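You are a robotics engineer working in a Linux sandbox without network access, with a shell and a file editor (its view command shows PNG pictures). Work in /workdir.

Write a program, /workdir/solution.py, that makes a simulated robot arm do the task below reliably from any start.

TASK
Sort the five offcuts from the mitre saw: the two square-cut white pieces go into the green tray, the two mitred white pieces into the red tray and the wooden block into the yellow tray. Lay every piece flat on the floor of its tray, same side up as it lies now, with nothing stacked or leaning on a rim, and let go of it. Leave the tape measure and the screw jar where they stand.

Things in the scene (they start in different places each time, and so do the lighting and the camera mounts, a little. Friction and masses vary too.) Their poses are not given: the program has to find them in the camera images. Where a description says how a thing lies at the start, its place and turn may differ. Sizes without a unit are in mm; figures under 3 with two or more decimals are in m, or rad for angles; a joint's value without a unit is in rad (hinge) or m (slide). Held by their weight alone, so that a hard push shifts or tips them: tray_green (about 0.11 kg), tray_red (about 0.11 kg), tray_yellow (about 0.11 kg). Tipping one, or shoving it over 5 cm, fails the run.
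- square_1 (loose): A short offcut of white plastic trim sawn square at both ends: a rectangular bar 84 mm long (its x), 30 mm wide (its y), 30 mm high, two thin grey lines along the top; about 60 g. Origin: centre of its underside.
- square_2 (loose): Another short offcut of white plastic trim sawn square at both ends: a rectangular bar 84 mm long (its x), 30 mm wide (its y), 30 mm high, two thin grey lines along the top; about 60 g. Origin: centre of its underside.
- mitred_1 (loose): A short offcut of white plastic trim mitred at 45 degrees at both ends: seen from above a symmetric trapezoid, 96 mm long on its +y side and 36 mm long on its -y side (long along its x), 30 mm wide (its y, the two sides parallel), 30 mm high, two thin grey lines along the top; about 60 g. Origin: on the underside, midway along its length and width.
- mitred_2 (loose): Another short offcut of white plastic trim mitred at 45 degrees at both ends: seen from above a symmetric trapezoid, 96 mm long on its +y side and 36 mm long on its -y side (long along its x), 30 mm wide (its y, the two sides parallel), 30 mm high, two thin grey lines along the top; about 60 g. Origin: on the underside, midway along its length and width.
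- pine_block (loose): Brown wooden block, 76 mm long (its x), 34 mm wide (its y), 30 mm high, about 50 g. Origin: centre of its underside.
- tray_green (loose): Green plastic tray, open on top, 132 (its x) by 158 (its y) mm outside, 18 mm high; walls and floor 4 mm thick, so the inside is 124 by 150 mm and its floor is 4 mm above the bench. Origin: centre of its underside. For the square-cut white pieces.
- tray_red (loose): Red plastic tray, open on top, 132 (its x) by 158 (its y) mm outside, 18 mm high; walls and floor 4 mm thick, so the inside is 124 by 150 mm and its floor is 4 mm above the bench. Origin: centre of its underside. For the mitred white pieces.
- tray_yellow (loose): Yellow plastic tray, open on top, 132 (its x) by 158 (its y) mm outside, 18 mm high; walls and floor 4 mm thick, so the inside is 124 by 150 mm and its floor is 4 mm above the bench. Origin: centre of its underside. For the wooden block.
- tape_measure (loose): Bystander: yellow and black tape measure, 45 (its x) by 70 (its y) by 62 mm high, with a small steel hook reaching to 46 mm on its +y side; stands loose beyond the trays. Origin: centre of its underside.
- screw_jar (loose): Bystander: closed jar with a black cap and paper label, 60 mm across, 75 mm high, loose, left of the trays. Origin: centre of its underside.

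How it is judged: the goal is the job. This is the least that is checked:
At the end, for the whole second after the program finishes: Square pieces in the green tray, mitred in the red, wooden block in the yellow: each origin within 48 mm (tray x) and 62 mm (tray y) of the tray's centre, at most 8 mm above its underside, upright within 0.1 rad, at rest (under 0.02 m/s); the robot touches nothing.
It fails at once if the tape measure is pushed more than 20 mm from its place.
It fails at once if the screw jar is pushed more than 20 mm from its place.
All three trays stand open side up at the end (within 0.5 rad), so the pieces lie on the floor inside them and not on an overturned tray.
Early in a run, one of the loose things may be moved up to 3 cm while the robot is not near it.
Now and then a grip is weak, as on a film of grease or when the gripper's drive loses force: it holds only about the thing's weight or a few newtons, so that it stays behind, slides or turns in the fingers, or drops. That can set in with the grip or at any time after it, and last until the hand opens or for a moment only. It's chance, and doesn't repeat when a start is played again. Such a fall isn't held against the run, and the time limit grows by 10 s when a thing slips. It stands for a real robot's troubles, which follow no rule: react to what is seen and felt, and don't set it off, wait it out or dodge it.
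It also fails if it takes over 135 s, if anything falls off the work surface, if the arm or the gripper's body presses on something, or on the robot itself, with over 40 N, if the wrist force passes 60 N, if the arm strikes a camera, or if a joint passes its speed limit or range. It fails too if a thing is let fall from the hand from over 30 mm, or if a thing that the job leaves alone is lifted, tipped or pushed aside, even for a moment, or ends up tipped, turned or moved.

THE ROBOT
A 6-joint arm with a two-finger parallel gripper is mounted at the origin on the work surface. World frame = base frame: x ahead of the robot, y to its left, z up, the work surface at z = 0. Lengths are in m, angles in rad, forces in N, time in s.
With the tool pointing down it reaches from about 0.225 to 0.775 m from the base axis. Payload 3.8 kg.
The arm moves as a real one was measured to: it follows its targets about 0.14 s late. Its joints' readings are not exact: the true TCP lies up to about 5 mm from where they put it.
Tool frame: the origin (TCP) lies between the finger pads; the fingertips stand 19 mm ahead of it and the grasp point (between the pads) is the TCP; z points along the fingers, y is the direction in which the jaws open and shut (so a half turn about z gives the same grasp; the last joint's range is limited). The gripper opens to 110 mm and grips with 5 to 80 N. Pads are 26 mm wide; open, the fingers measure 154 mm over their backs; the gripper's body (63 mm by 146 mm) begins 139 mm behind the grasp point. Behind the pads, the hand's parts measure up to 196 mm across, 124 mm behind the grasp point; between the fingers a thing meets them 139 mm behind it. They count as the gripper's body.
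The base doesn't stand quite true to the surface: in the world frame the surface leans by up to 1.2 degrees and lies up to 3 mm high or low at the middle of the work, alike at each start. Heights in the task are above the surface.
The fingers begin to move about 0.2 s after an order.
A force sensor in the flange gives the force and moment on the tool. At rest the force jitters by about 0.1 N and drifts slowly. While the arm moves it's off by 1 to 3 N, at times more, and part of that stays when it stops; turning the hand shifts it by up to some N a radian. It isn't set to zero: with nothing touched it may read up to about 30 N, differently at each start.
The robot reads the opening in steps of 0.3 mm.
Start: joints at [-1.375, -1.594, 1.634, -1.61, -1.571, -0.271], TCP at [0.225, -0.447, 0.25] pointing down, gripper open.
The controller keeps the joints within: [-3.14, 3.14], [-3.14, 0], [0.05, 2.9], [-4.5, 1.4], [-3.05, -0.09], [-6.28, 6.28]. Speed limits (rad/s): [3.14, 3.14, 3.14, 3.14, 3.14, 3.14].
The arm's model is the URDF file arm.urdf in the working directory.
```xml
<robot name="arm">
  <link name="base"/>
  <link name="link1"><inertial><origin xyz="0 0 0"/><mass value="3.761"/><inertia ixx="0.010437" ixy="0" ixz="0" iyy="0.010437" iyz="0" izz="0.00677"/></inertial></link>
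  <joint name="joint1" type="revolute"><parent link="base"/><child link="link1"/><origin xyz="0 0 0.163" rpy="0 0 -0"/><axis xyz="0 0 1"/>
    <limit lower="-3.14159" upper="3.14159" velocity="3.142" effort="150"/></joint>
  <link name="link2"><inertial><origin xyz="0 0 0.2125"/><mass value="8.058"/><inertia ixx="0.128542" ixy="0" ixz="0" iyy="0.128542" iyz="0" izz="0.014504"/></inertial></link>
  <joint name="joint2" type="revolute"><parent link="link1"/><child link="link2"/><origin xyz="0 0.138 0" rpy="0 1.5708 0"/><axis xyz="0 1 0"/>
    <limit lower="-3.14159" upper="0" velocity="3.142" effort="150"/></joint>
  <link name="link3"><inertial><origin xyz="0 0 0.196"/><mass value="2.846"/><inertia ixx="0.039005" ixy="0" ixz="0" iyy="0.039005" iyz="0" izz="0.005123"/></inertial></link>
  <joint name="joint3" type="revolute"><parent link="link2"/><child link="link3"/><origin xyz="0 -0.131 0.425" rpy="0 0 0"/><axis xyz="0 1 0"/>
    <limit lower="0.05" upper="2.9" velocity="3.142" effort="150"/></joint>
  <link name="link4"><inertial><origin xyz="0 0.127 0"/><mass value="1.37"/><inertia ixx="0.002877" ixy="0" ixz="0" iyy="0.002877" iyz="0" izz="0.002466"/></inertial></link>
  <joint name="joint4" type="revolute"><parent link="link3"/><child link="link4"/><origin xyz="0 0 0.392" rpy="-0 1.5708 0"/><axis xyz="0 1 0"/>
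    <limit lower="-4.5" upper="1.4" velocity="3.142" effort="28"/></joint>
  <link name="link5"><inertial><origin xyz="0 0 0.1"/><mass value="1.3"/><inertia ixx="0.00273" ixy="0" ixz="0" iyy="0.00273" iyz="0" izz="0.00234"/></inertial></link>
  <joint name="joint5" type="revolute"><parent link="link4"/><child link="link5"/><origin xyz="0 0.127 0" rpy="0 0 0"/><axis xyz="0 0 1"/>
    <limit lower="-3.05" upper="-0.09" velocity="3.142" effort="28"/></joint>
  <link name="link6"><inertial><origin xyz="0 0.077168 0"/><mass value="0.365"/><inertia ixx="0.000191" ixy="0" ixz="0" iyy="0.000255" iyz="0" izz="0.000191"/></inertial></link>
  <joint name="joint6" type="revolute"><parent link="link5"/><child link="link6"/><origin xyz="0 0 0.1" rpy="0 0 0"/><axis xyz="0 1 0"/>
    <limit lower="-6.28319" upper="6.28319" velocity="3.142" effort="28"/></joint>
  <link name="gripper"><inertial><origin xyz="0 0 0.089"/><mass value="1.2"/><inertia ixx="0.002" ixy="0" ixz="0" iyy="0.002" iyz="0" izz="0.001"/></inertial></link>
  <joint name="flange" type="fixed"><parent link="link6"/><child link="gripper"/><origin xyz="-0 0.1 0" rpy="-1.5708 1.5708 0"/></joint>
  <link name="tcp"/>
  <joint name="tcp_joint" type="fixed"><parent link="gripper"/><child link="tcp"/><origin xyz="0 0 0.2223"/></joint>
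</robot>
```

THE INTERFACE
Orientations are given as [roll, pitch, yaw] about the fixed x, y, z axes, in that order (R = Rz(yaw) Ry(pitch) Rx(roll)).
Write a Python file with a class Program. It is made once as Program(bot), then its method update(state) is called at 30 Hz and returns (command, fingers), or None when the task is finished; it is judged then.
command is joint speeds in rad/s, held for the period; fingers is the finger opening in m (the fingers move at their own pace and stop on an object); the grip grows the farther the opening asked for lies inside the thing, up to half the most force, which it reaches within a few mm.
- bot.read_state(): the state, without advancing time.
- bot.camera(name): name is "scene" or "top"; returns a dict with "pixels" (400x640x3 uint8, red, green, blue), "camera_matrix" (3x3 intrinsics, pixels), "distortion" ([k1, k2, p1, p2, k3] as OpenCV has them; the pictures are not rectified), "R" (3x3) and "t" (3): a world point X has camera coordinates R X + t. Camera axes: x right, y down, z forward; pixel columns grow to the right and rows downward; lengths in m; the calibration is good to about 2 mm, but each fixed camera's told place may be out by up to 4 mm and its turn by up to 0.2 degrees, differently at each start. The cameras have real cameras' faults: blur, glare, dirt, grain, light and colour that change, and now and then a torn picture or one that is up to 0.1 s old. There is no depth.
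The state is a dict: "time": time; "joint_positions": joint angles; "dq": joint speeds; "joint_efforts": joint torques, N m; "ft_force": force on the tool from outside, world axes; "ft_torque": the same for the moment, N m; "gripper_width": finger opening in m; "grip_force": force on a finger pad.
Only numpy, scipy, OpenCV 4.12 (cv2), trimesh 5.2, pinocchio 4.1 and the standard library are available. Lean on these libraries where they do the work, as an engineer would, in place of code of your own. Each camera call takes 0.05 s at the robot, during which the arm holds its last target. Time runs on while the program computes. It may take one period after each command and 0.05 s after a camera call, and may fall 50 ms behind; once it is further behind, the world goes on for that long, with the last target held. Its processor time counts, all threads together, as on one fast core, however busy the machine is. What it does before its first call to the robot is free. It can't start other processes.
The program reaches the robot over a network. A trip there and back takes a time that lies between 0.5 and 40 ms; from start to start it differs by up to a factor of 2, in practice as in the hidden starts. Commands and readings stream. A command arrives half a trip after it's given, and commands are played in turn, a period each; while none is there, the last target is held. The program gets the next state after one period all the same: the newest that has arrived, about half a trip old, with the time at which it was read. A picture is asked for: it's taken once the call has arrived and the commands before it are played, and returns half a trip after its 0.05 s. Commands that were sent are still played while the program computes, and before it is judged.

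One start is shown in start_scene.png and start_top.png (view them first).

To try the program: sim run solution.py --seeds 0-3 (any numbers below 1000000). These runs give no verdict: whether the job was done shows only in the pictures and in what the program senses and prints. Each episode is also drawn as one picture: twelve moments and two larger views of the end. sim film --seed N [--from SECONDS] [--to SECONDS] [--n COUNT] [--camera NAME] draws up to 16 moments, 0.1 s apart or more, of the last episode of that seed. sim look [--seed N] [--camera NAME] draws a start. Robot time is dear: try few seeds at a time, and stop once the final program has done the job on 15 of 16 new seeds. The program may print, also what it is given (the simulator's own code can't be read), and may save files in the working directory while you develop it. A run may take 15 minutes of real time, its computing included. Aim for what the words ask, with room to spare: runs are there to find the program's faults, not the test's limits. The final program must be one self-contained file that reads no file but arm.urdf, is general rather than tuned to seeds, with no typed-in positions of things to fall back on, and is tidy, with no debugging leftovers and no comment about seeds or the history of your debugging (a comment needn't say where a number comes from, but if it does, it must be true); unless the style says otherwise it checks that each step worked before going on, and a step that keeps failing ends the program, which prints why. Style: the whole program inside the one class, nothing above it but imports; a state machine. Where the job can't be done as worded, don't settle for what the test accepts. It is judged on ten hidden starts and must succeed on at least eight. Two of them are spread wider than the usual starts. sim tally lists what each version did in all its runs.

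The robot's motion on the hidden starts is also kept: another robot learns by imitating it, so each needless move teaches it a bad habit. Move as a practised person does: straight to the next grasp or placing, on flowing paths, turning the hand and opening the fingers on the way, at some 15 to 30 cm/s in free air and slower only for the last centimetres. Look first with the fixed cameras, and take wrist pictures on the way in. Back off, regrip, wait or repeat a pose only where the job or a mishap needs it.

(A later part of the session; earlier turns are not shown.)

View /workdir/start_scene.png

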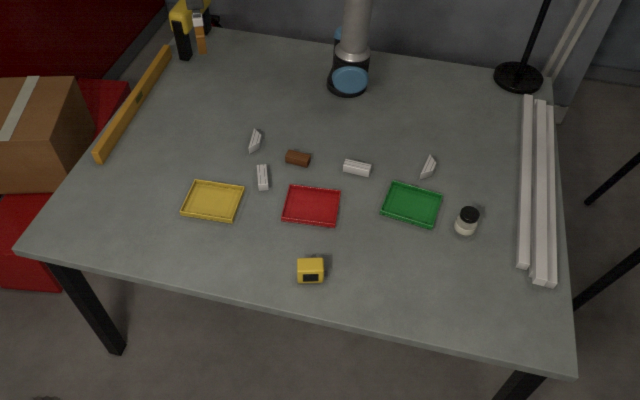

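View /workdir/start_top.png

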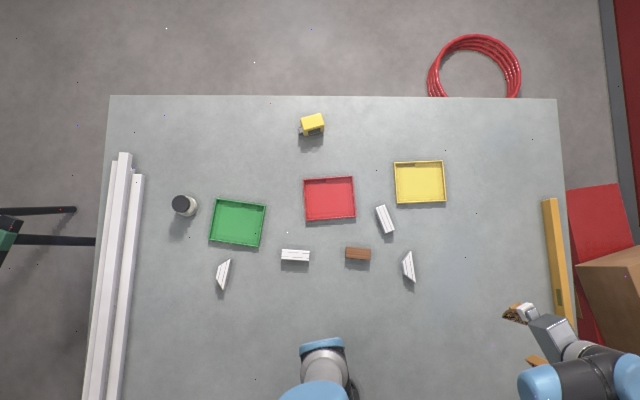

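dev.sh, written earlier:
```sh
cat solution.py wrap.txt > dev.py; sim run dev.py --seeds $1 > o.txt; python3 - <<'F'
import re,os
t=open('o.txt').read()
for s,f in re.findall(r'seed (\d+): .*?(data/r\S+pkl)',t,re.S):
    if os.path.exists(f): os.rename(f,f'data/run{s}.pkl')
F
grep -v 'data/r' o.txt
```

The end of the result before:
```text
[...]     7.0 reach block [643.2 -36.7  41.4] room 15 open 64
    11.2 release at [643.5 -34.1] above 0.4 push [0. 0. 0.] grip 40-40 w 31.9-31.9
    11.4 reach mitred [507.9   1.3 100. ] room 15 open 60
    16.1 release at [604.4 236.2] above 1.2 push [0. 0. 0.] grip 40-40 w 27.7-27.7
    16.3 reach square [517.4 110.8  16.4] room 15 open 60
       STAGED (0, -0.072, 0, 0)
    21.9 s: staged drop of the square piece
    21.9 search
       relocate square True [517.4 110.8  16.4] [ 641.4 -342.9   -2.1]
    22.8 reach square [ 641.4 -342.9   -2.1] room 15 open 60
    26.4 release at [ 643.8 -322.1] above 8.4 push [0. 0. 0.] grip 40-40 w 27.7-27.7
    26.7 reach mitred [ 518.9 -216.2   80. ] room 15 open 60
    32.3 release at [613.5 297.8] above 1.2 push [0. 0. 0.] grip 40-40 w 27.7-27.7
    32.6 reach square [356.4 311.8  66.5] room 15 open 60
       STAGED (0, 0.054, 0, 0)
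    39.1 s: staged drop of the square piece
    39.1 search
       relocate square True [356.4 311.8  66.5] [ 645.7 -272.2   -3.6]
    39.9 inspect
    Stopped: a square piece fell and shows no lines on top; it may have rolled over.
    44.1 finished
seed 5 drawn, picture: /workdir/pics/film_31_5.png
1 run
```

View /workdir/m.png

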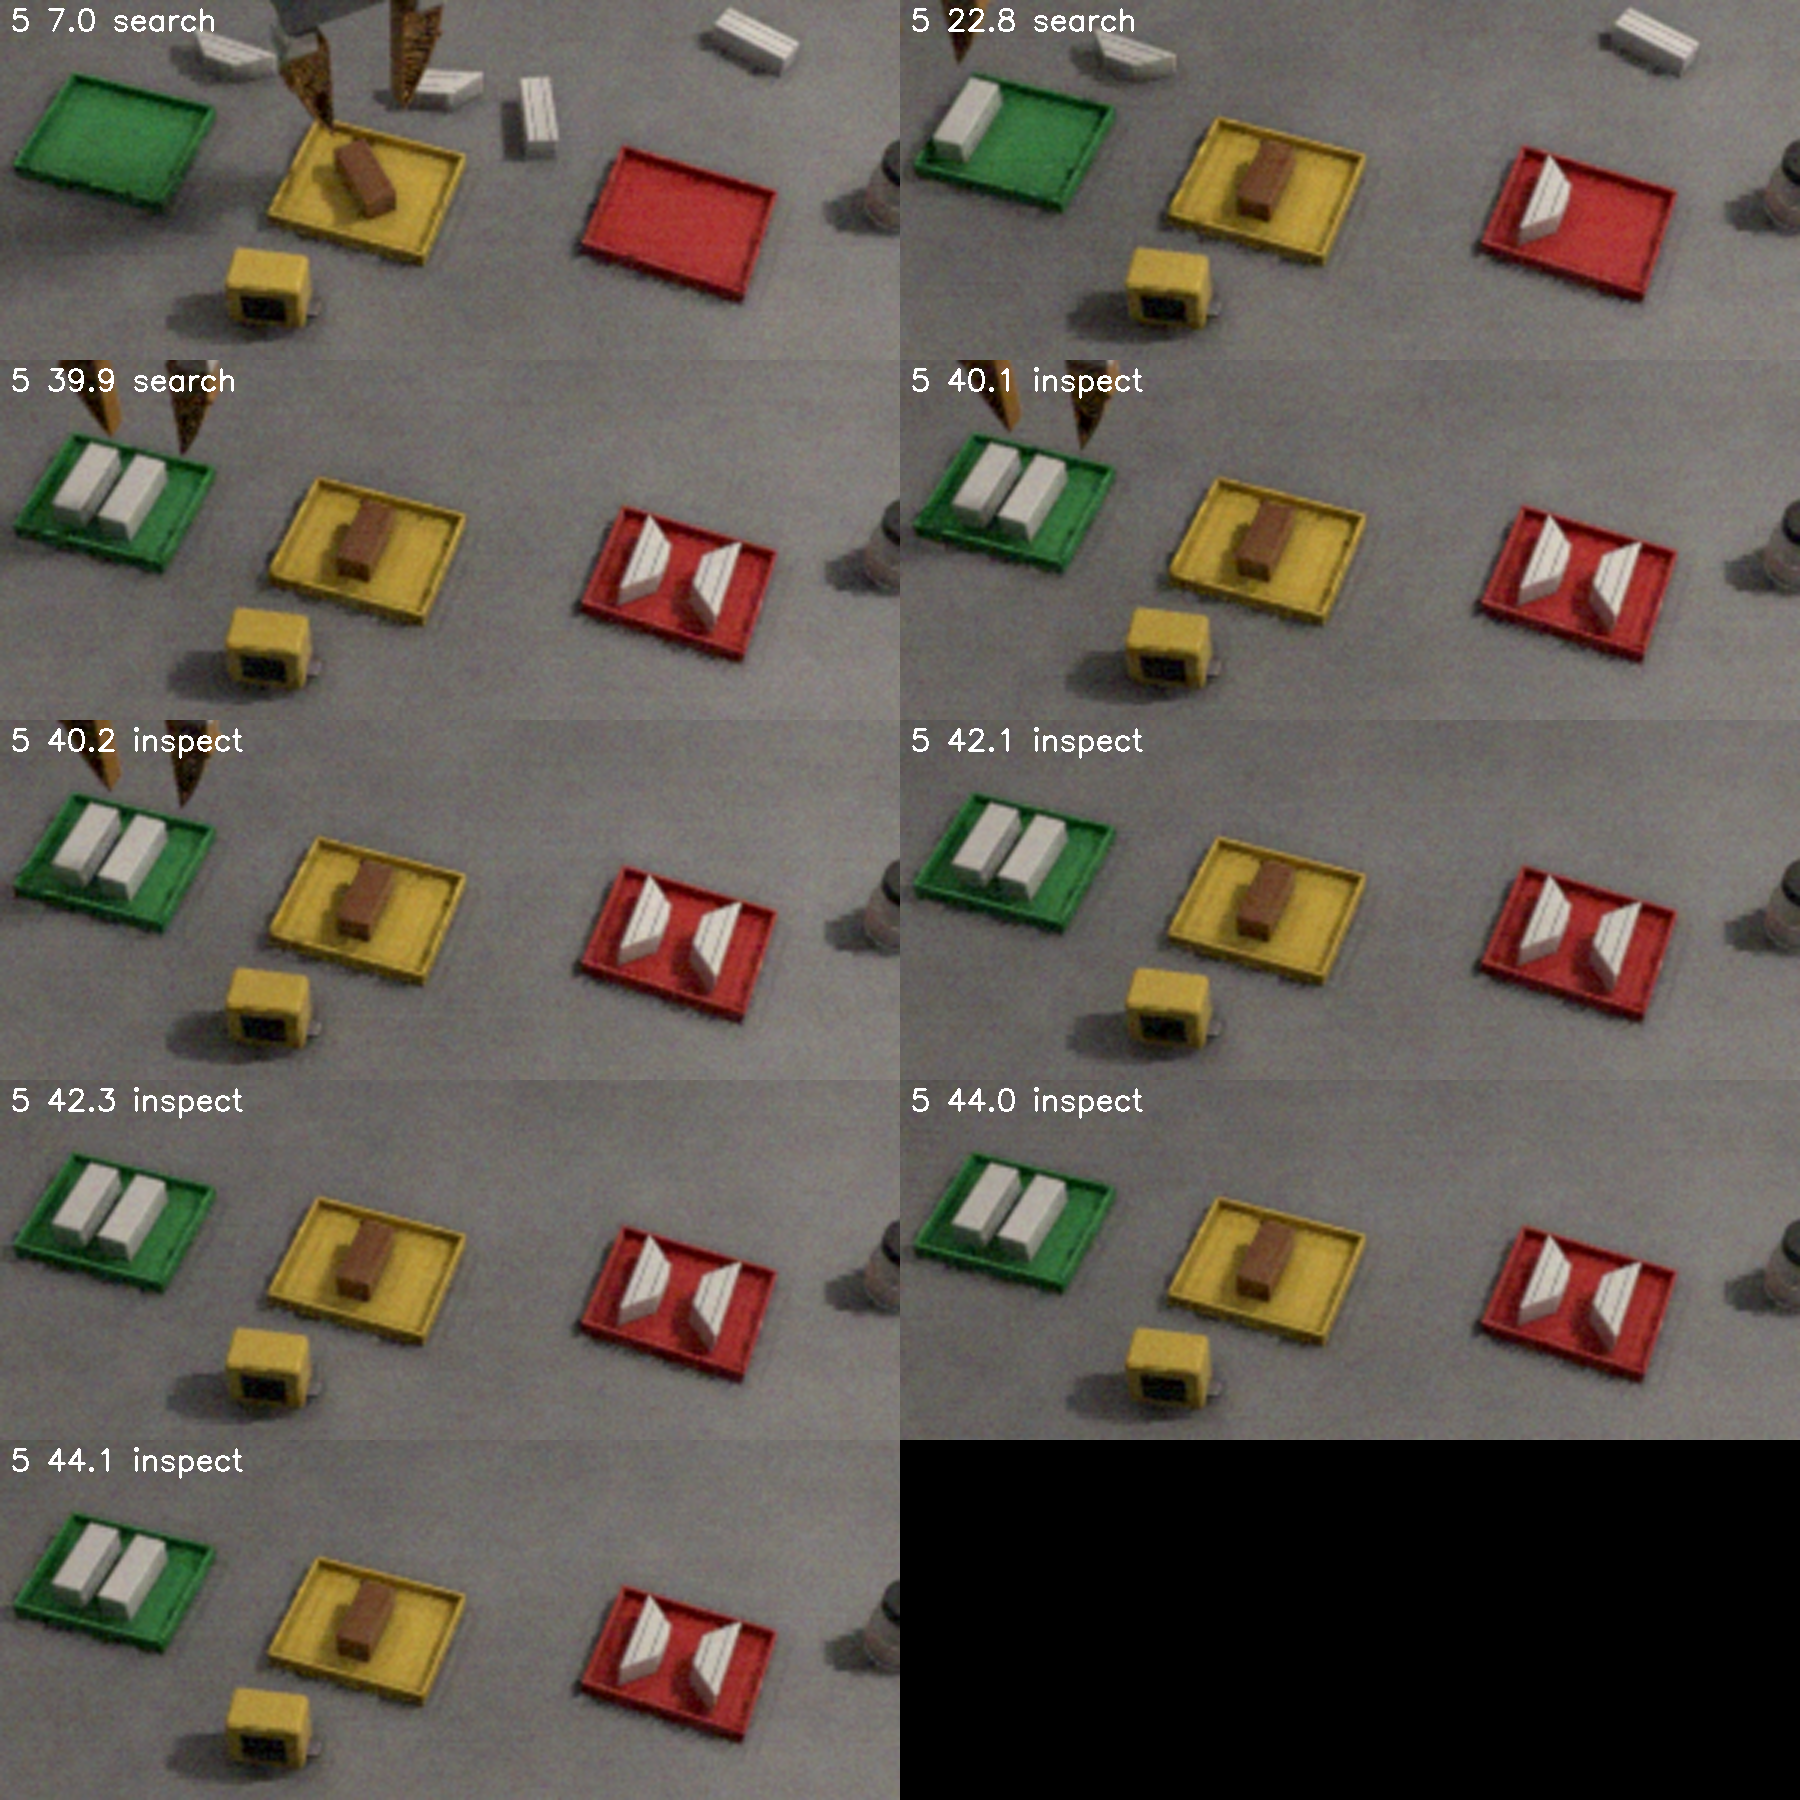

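```bash
cd /workdir; sim run solution.py --seeds 100-107 | tee f1.txt
cat > ends.py <<'E'
import re,sys,cv2,numpy as np
ims=[]
for s,f in re.findall(r'seed (\d+) drawn, picture: (\S+)',open(sys.argv[1]).read()):
    im=cv2.imread(f); a=cv2.resize(im[675+90:675+290,130:460],None,fx=1.5,fy=1.5,interpolation=cv2.INTER_CUBIC); b=cv2.resize(im[675+110:675+310,600+135:600+465],None,fx=1.5,fy=1.5,interpolation=cv2.INTER_CUBIC)
    x=np.hstack([a,b]); cv2.putText(x,s,(5,25),0,0.9,(255,255,255),2); ims.append(x)
cv2.imwrite('m.png',np.vstack([np.hstack(ims[i:i+2]) for i in range(0,len(ims),2)]))
E
python3 ends.py f1.txt
```

View /workdir/m.png

```text
seed 100: ran (38.31 s, 0.54 s of it while the program computed)
  peaks (forces smoothed over 0.04 s; joint_speed as a share of its limit): {'wrist_N': 10.03, 'joint_speed': 0.35}
  printed:
    18.7 s: lost hold of the square piece
    All five pieces were seen lying in their trays.
seed 101: ran (29.54 s, 0.61 s of it while the program computed)
  peaks (forces smoothed over 0.04 s; joint_speed as a share of its limit): {'wrist_N': 15.59, 'joint_speed': 0.32}
  printed:
    All five pieces were seen lying in their trays.
seed 102: ran (28.87 s, 0.63 s of it while the program computed)
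  peaks (forces smoothed over 0.04 s; joint_speed as a share of its limit): {'wrist_N': 12.75, 'joint_speed': 0.51}
  printed:
    All five pieces were seen lying in their trays.
seed 103: ran (30.27 s, 0.63 s of it while the program computed)
  peaks (forces smoothed over 0.04 s; joint_speed as a share of its limit): {'wrist_N': 10.1, 'joint_speed': 0.62}
  printed:
    All five pieces were seen lying in their trays.
seed 104: ran (31.96 s, 0.68 s of it while the program computed)
  peaks (forces smoothed over 0.04 s; joint_speed as a share of its limit): {'wrist_N': 12.09, 'joint_speed': 0.27}
  printed:
    17.7 s: lost hold of the square piece
    All five pieces were seen lying in their trays.
seed 105: ran (30.33 s, 0.56 s of it while the program computed)
  peaks (forces smoothed over 0.04 s; joint_speed as a share of its limit): {'wrist_N': 16.62, 'joint_speed': 0.6}
  printed:
    All five pieces were seen lying in their trays.
seed 106: ran (30.72 s, 0.62 s of it while the program computed)
  peaks (forces smoothed over 0.04 s; joint_speed as a share of its limit): {'wrist_N': 10.25, 'joint_speed': 0.46}
  printed:
    All five pieces were seen lying in their trays.
seed 107: ran (31.27 s, 0.65 s of it while the program computed)
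  peaks (forces smoothed over 0.04 s; joint_speed as a share of its limit): {'wrist_N': 14.1, 'joint_speed': 0.51}
  printed:
    All five pieces were seen lying in their trays.
seed 100 drawn, picture: /workdir/pics/film_39_100.png
seed 101 drawn, picture: /workdir/pics/film_39_101.png
seed 102 drawn, picture: /workdir/pics/film_39_102.png
seed 103 drawn, picture: /workdir/pics/film_39_103.png
seed 104 drawn, picture: /workdir/pics/film_39_104.png
seed 105 drawn, picture: /workdir/pics/film_39_105.png
seed 106 drawn, picture: /workdir/pics/film_39_106.png
seed 107 drawn, picture: /workdir/pics/film_39_107.png
8 run
```

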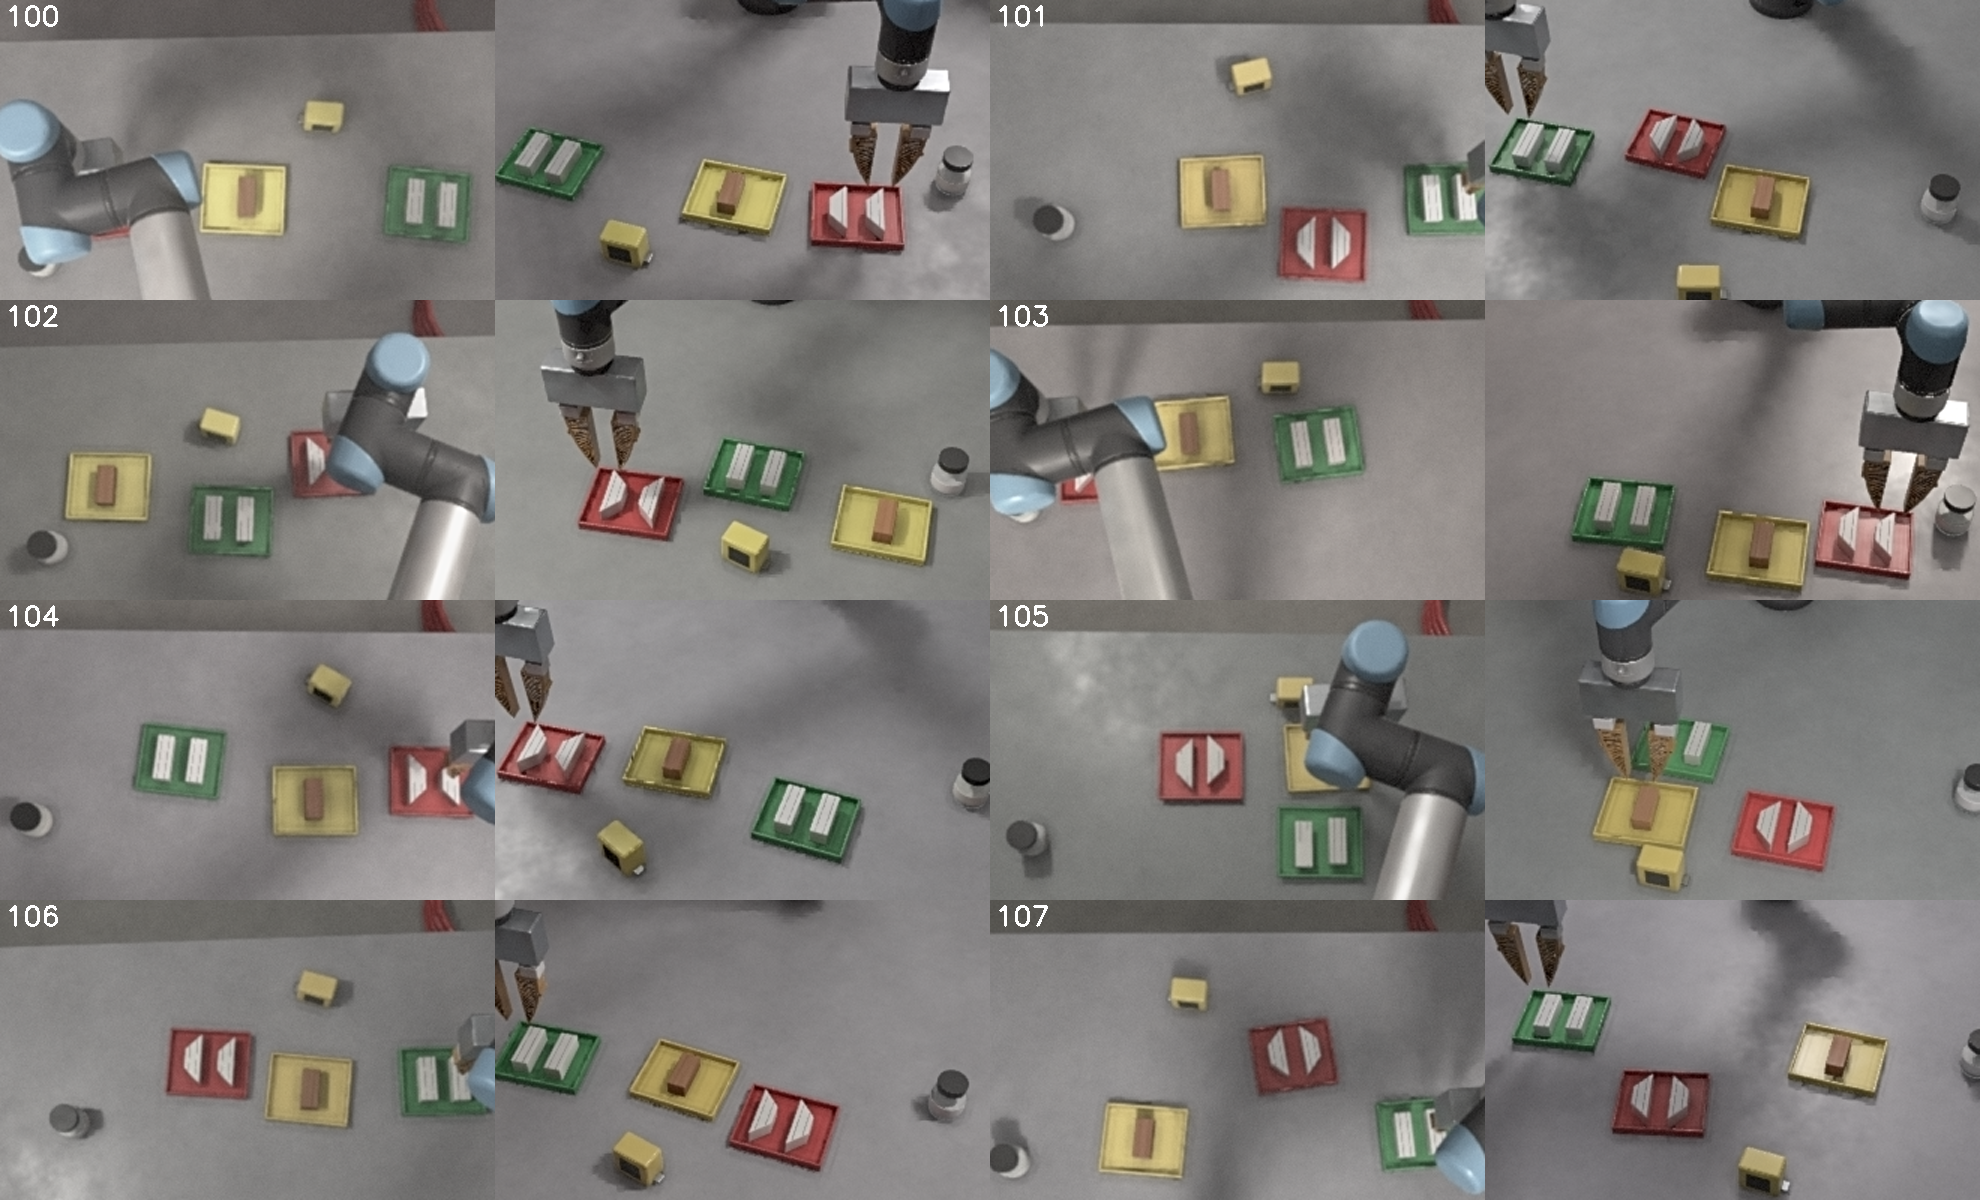

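```bash
cd /workdir; sim run solution.py --seeds 108-115 | tee f2.txt; python3 ends.py f2.txt
```

View /workdir/m.png

```text
seed 108: ran (29.08 s, 0.65 s of it while the program computed)
  peaks (forces smoothed over 0.04 s; joint_speed as a share of its limit): {'wrist_N': 9.89, 'joint_speed': 0.57}
  printed:
    All five pieces were seen lying in their trays.
seed 109: ran (34.33 s, 0.74 s of it while the program computed)
  peaks (forces smoothed over 0.04 s; joint_speed as a share of its limit): {'wrist_N': 10.28, 'joint_speed': 0.46}
  printed:
    19.9 s: lost hold of the mitred piece
    All five pieces were seen lying in their trays.
seed 110: ran (27.58 s, 0.57 s of it while the program computed)
  peaks (forces smoothed over 0.04 s; joint_speed as a share of its limit): {'wrist_N': 12.79, 'joint_speed': 0.45}
  printed:
    All five pieces were seen lying in their trays.
seed 111: ran (29.62 s, 0.61 s of it while the program computed)
  peaks (forces smoothed over 0.04 s; joint_speed as a share of its limit): {'wrist_N': 9.52, 'joint_speed': 0.54}
  printed:
    All five pieces were seen lying in their trays.
seed 112: ran (28.62 s, 0.56 s of it while the program computed)
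  peaks (forces smoothed over 0.04 s; joint_speed as a share of its limit): {'wrist_N': 10.12, 'joint_speed': 0.56}
  printed:
    All five pieces were seen lying in their trays.
seed 113: ran (30.37 s, 0.59 s of it while the program computed)
  peaks (forces smoothed over 0.04 s; joint_speed as a share of its limit): {'wrist_N': 9.23, 'joint_speed': 0.38}
  printed:
    All five pieces were seen lying in their trays.
seed 114: ran (33.5 s, 0.68 s of it while the program computed)
  peaks (forces smoothed over 0.04 s; joint_speed as a share of its limit): {'wrist_N': 10.05, 'joint_speed': 0.63}
  printed:
    20.2 s: lost hold of the square piece
    All five pieces were seen lying in their trays.
seed 115: ran (28.33 s, 0.63 s of it while the program computed)
  peaks (forces smoothed over 0.04 s; joint_speed as a share of its limit): {'wrist_N': 13.37, 'joint_speed': 0.5}
  printed:
    All five pieces were seen lying in their trays.
seed 108 drawn, picture: /workdir/pics/film_47_108.png
seed 109 drawn, picture: /workdir/pics/film_47_109.png
seed 110 drawn, picture: /workdir/pics/film_47_110.png
seed 111 drawn, picture: /workdir/pics/film_47_111.png
seed 112 drawn, picture: /workdir/pics/film_47_112.png
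seed 113 drawn, picture: /workdir/pics/film_47_113.png
seed 114 drawn, picture: /workdir/pics/film_47_114.png
seed 115 drawn, picture: /workdir/pics/film_47_115.png
8 run
```

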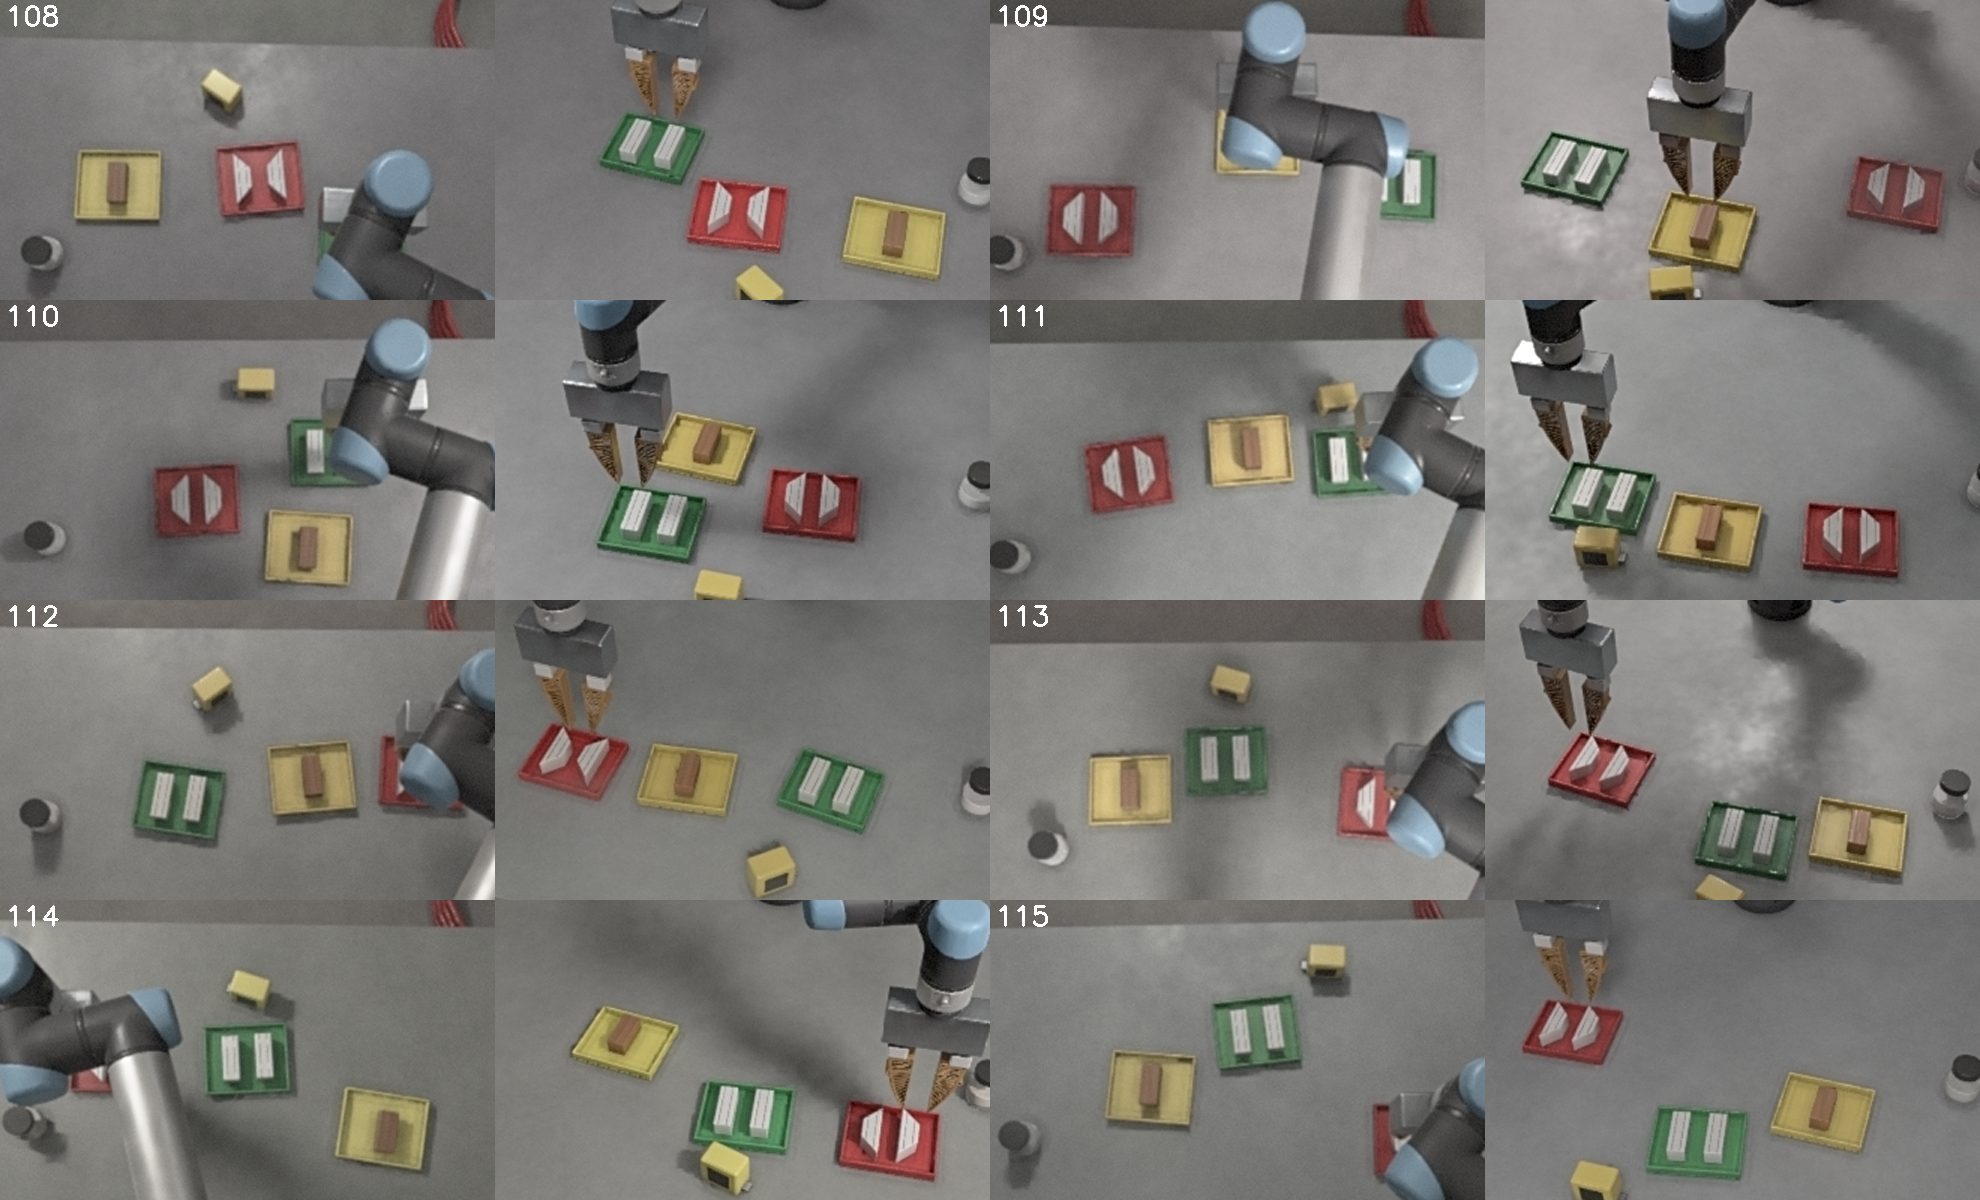

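```bash
cd /workdir; for a in "100 18.0 19.5" "104 17.0 18.5" "109 19.2 20.7" "114 19.5 21.0"; do set -- $a; sim film --seed $1 --from $2 --to $3 --n 4 --camera scene; done > fl.txt; python3 - <<'E'
import re,cv2,numpy as np
cv2.imwrite('slips.png',np.vstack([cv2.imread(f) for f in re.findall(r'(/\S+png)',open('fl.txt').read())]))
E
sim tally; mkdir -p dev; mv probe*.py probe2.pkl tv*.py vis.py zoom.py ortho.py ln.py lg.py pv.py crop.py ends.py dev.py dev.sh wrap*.txt o.txt f1.txt f2.txt fl.txt m.png m2.png data dev/; rm -rf __pycache__; ls; grep -n "seed\|open(" solution.py
```

View /workdir/slips.png

```text
version 1, probe.py: 2 runs, on seeds 0-1; peak wrist force 0 N, highest fall 0 mm, largest shift of a thing to be left alone 0 mm
version 2, probe.py: 14 runs, on seeds 2-15; peak wrist force 0 N, highest fall 0 mm, largest shift of a thing to be left alone 0 mm
version 3, probe2.py: 1 runs, on seeds 0; peak wrist force 30 N, highest fall 0 mm, largest shift of a thing to be left alone 0 mm
version 4, dev.py: 3 runs, on seeds 0-2; peak wrist force 11 N, highest fall 0 mm, largest shift of a thing to be left alone 0 mm
version 5, dev.py: 4 runs, on seeds 8-11; peak wrist force 11 N, highest fall 0 mm, largest shift of a thing to be left alone 0 mm
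version 6, dev.py: 4 runs, on seeds 12-15; peak wrist force 14 N, highest fall 0 mm, largest shift of a thing to be left alone 0 mm
version 7, dev.py: 1 runs, on seeds 3; peak wrist force 14 N, highest fall 9 mm, largest shift of a thing to be left alone 0 mm
version 8, dev.py: 1 runs, on seeds 5; peak wrist force 11 N, highest fall 9 mm, largest shift of a thing to be left alone 0 mm
version 9, dev.py: 1 runs, on seeds 5; peak wrist force 11 N, highest fall 13 mm, largest shift of a thing to be left alone 0 mm
version 10, solution.py as it stands: 16 runs, on seeds 100-115; peak wrist force 17 N, highest fall 0 mm, largest shift of a thing to be left alone 0 mm
arm.urdf
dev
pics
slips.png
solution.py
start_scene.png
start_top.png
```

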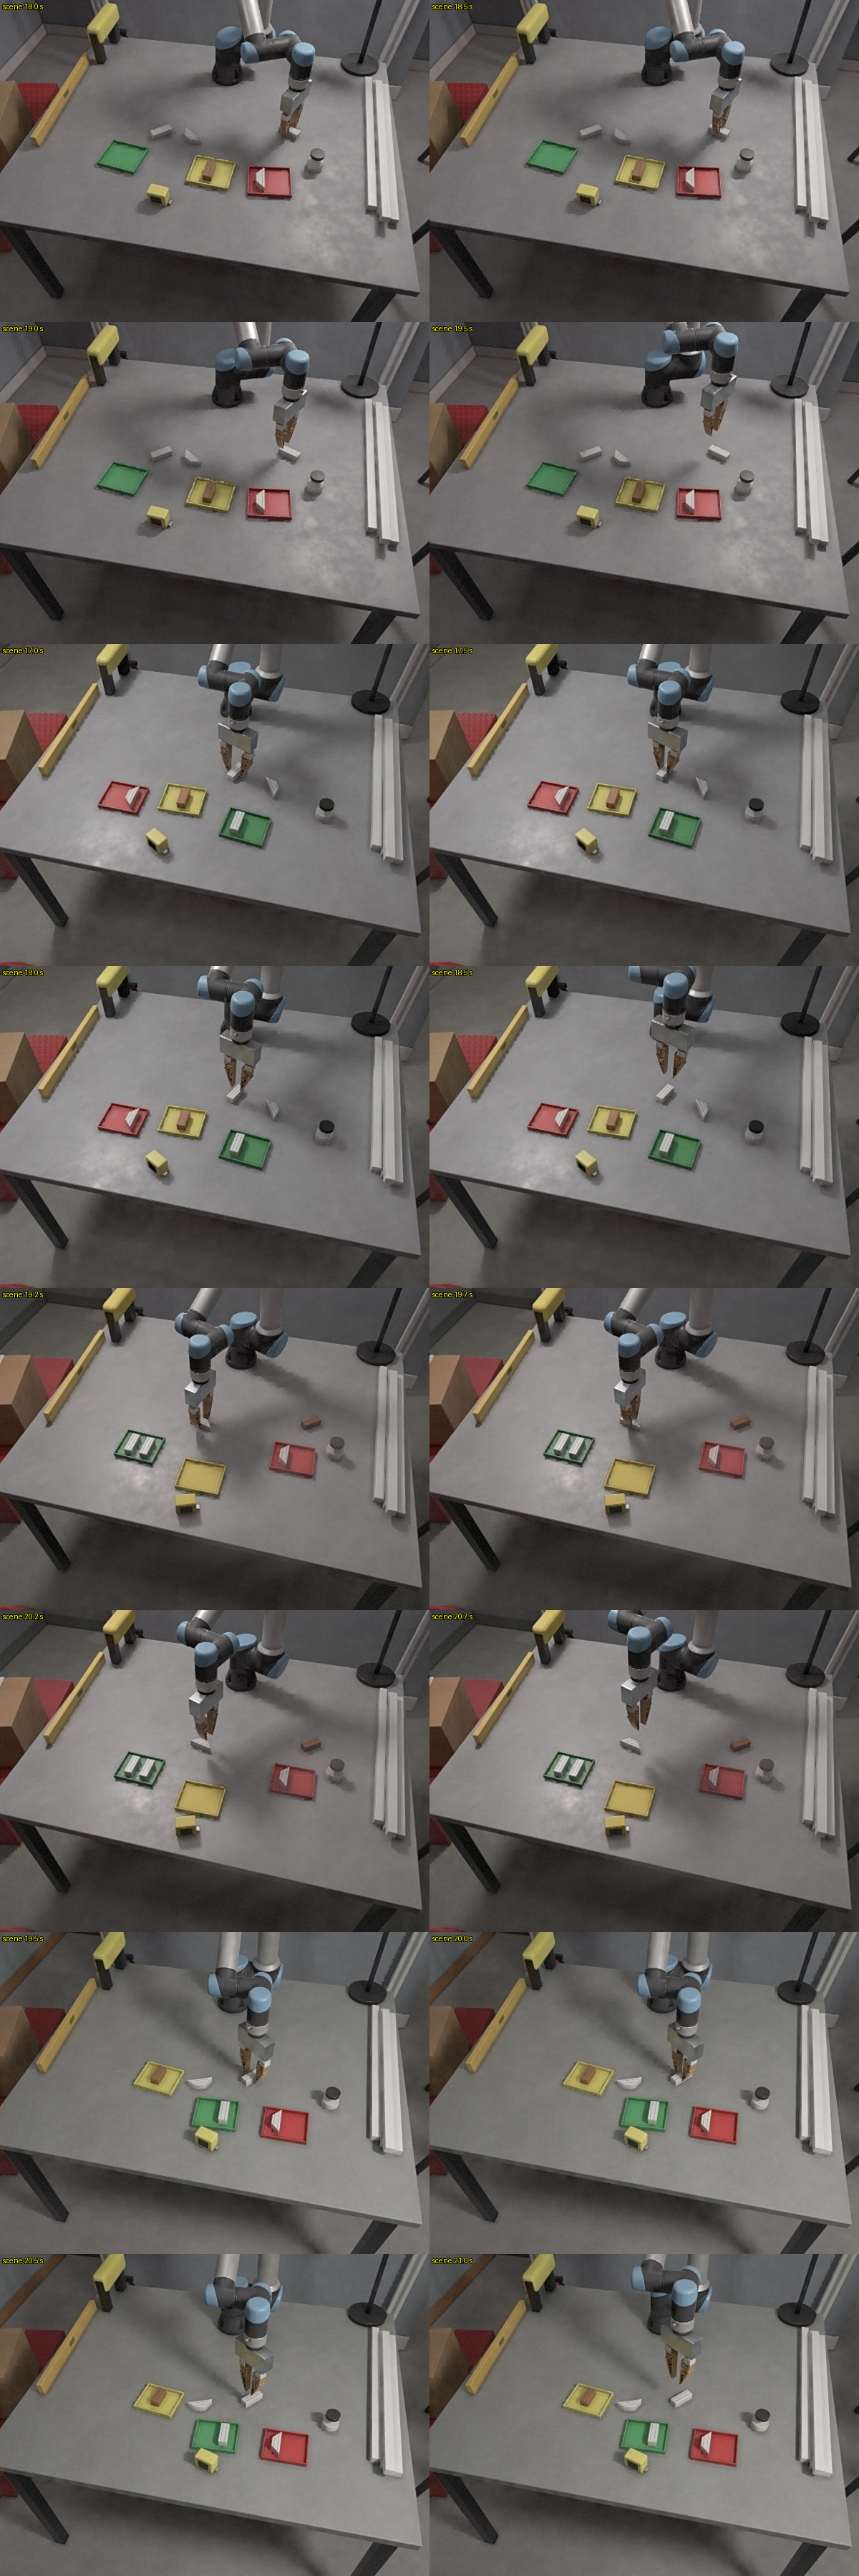

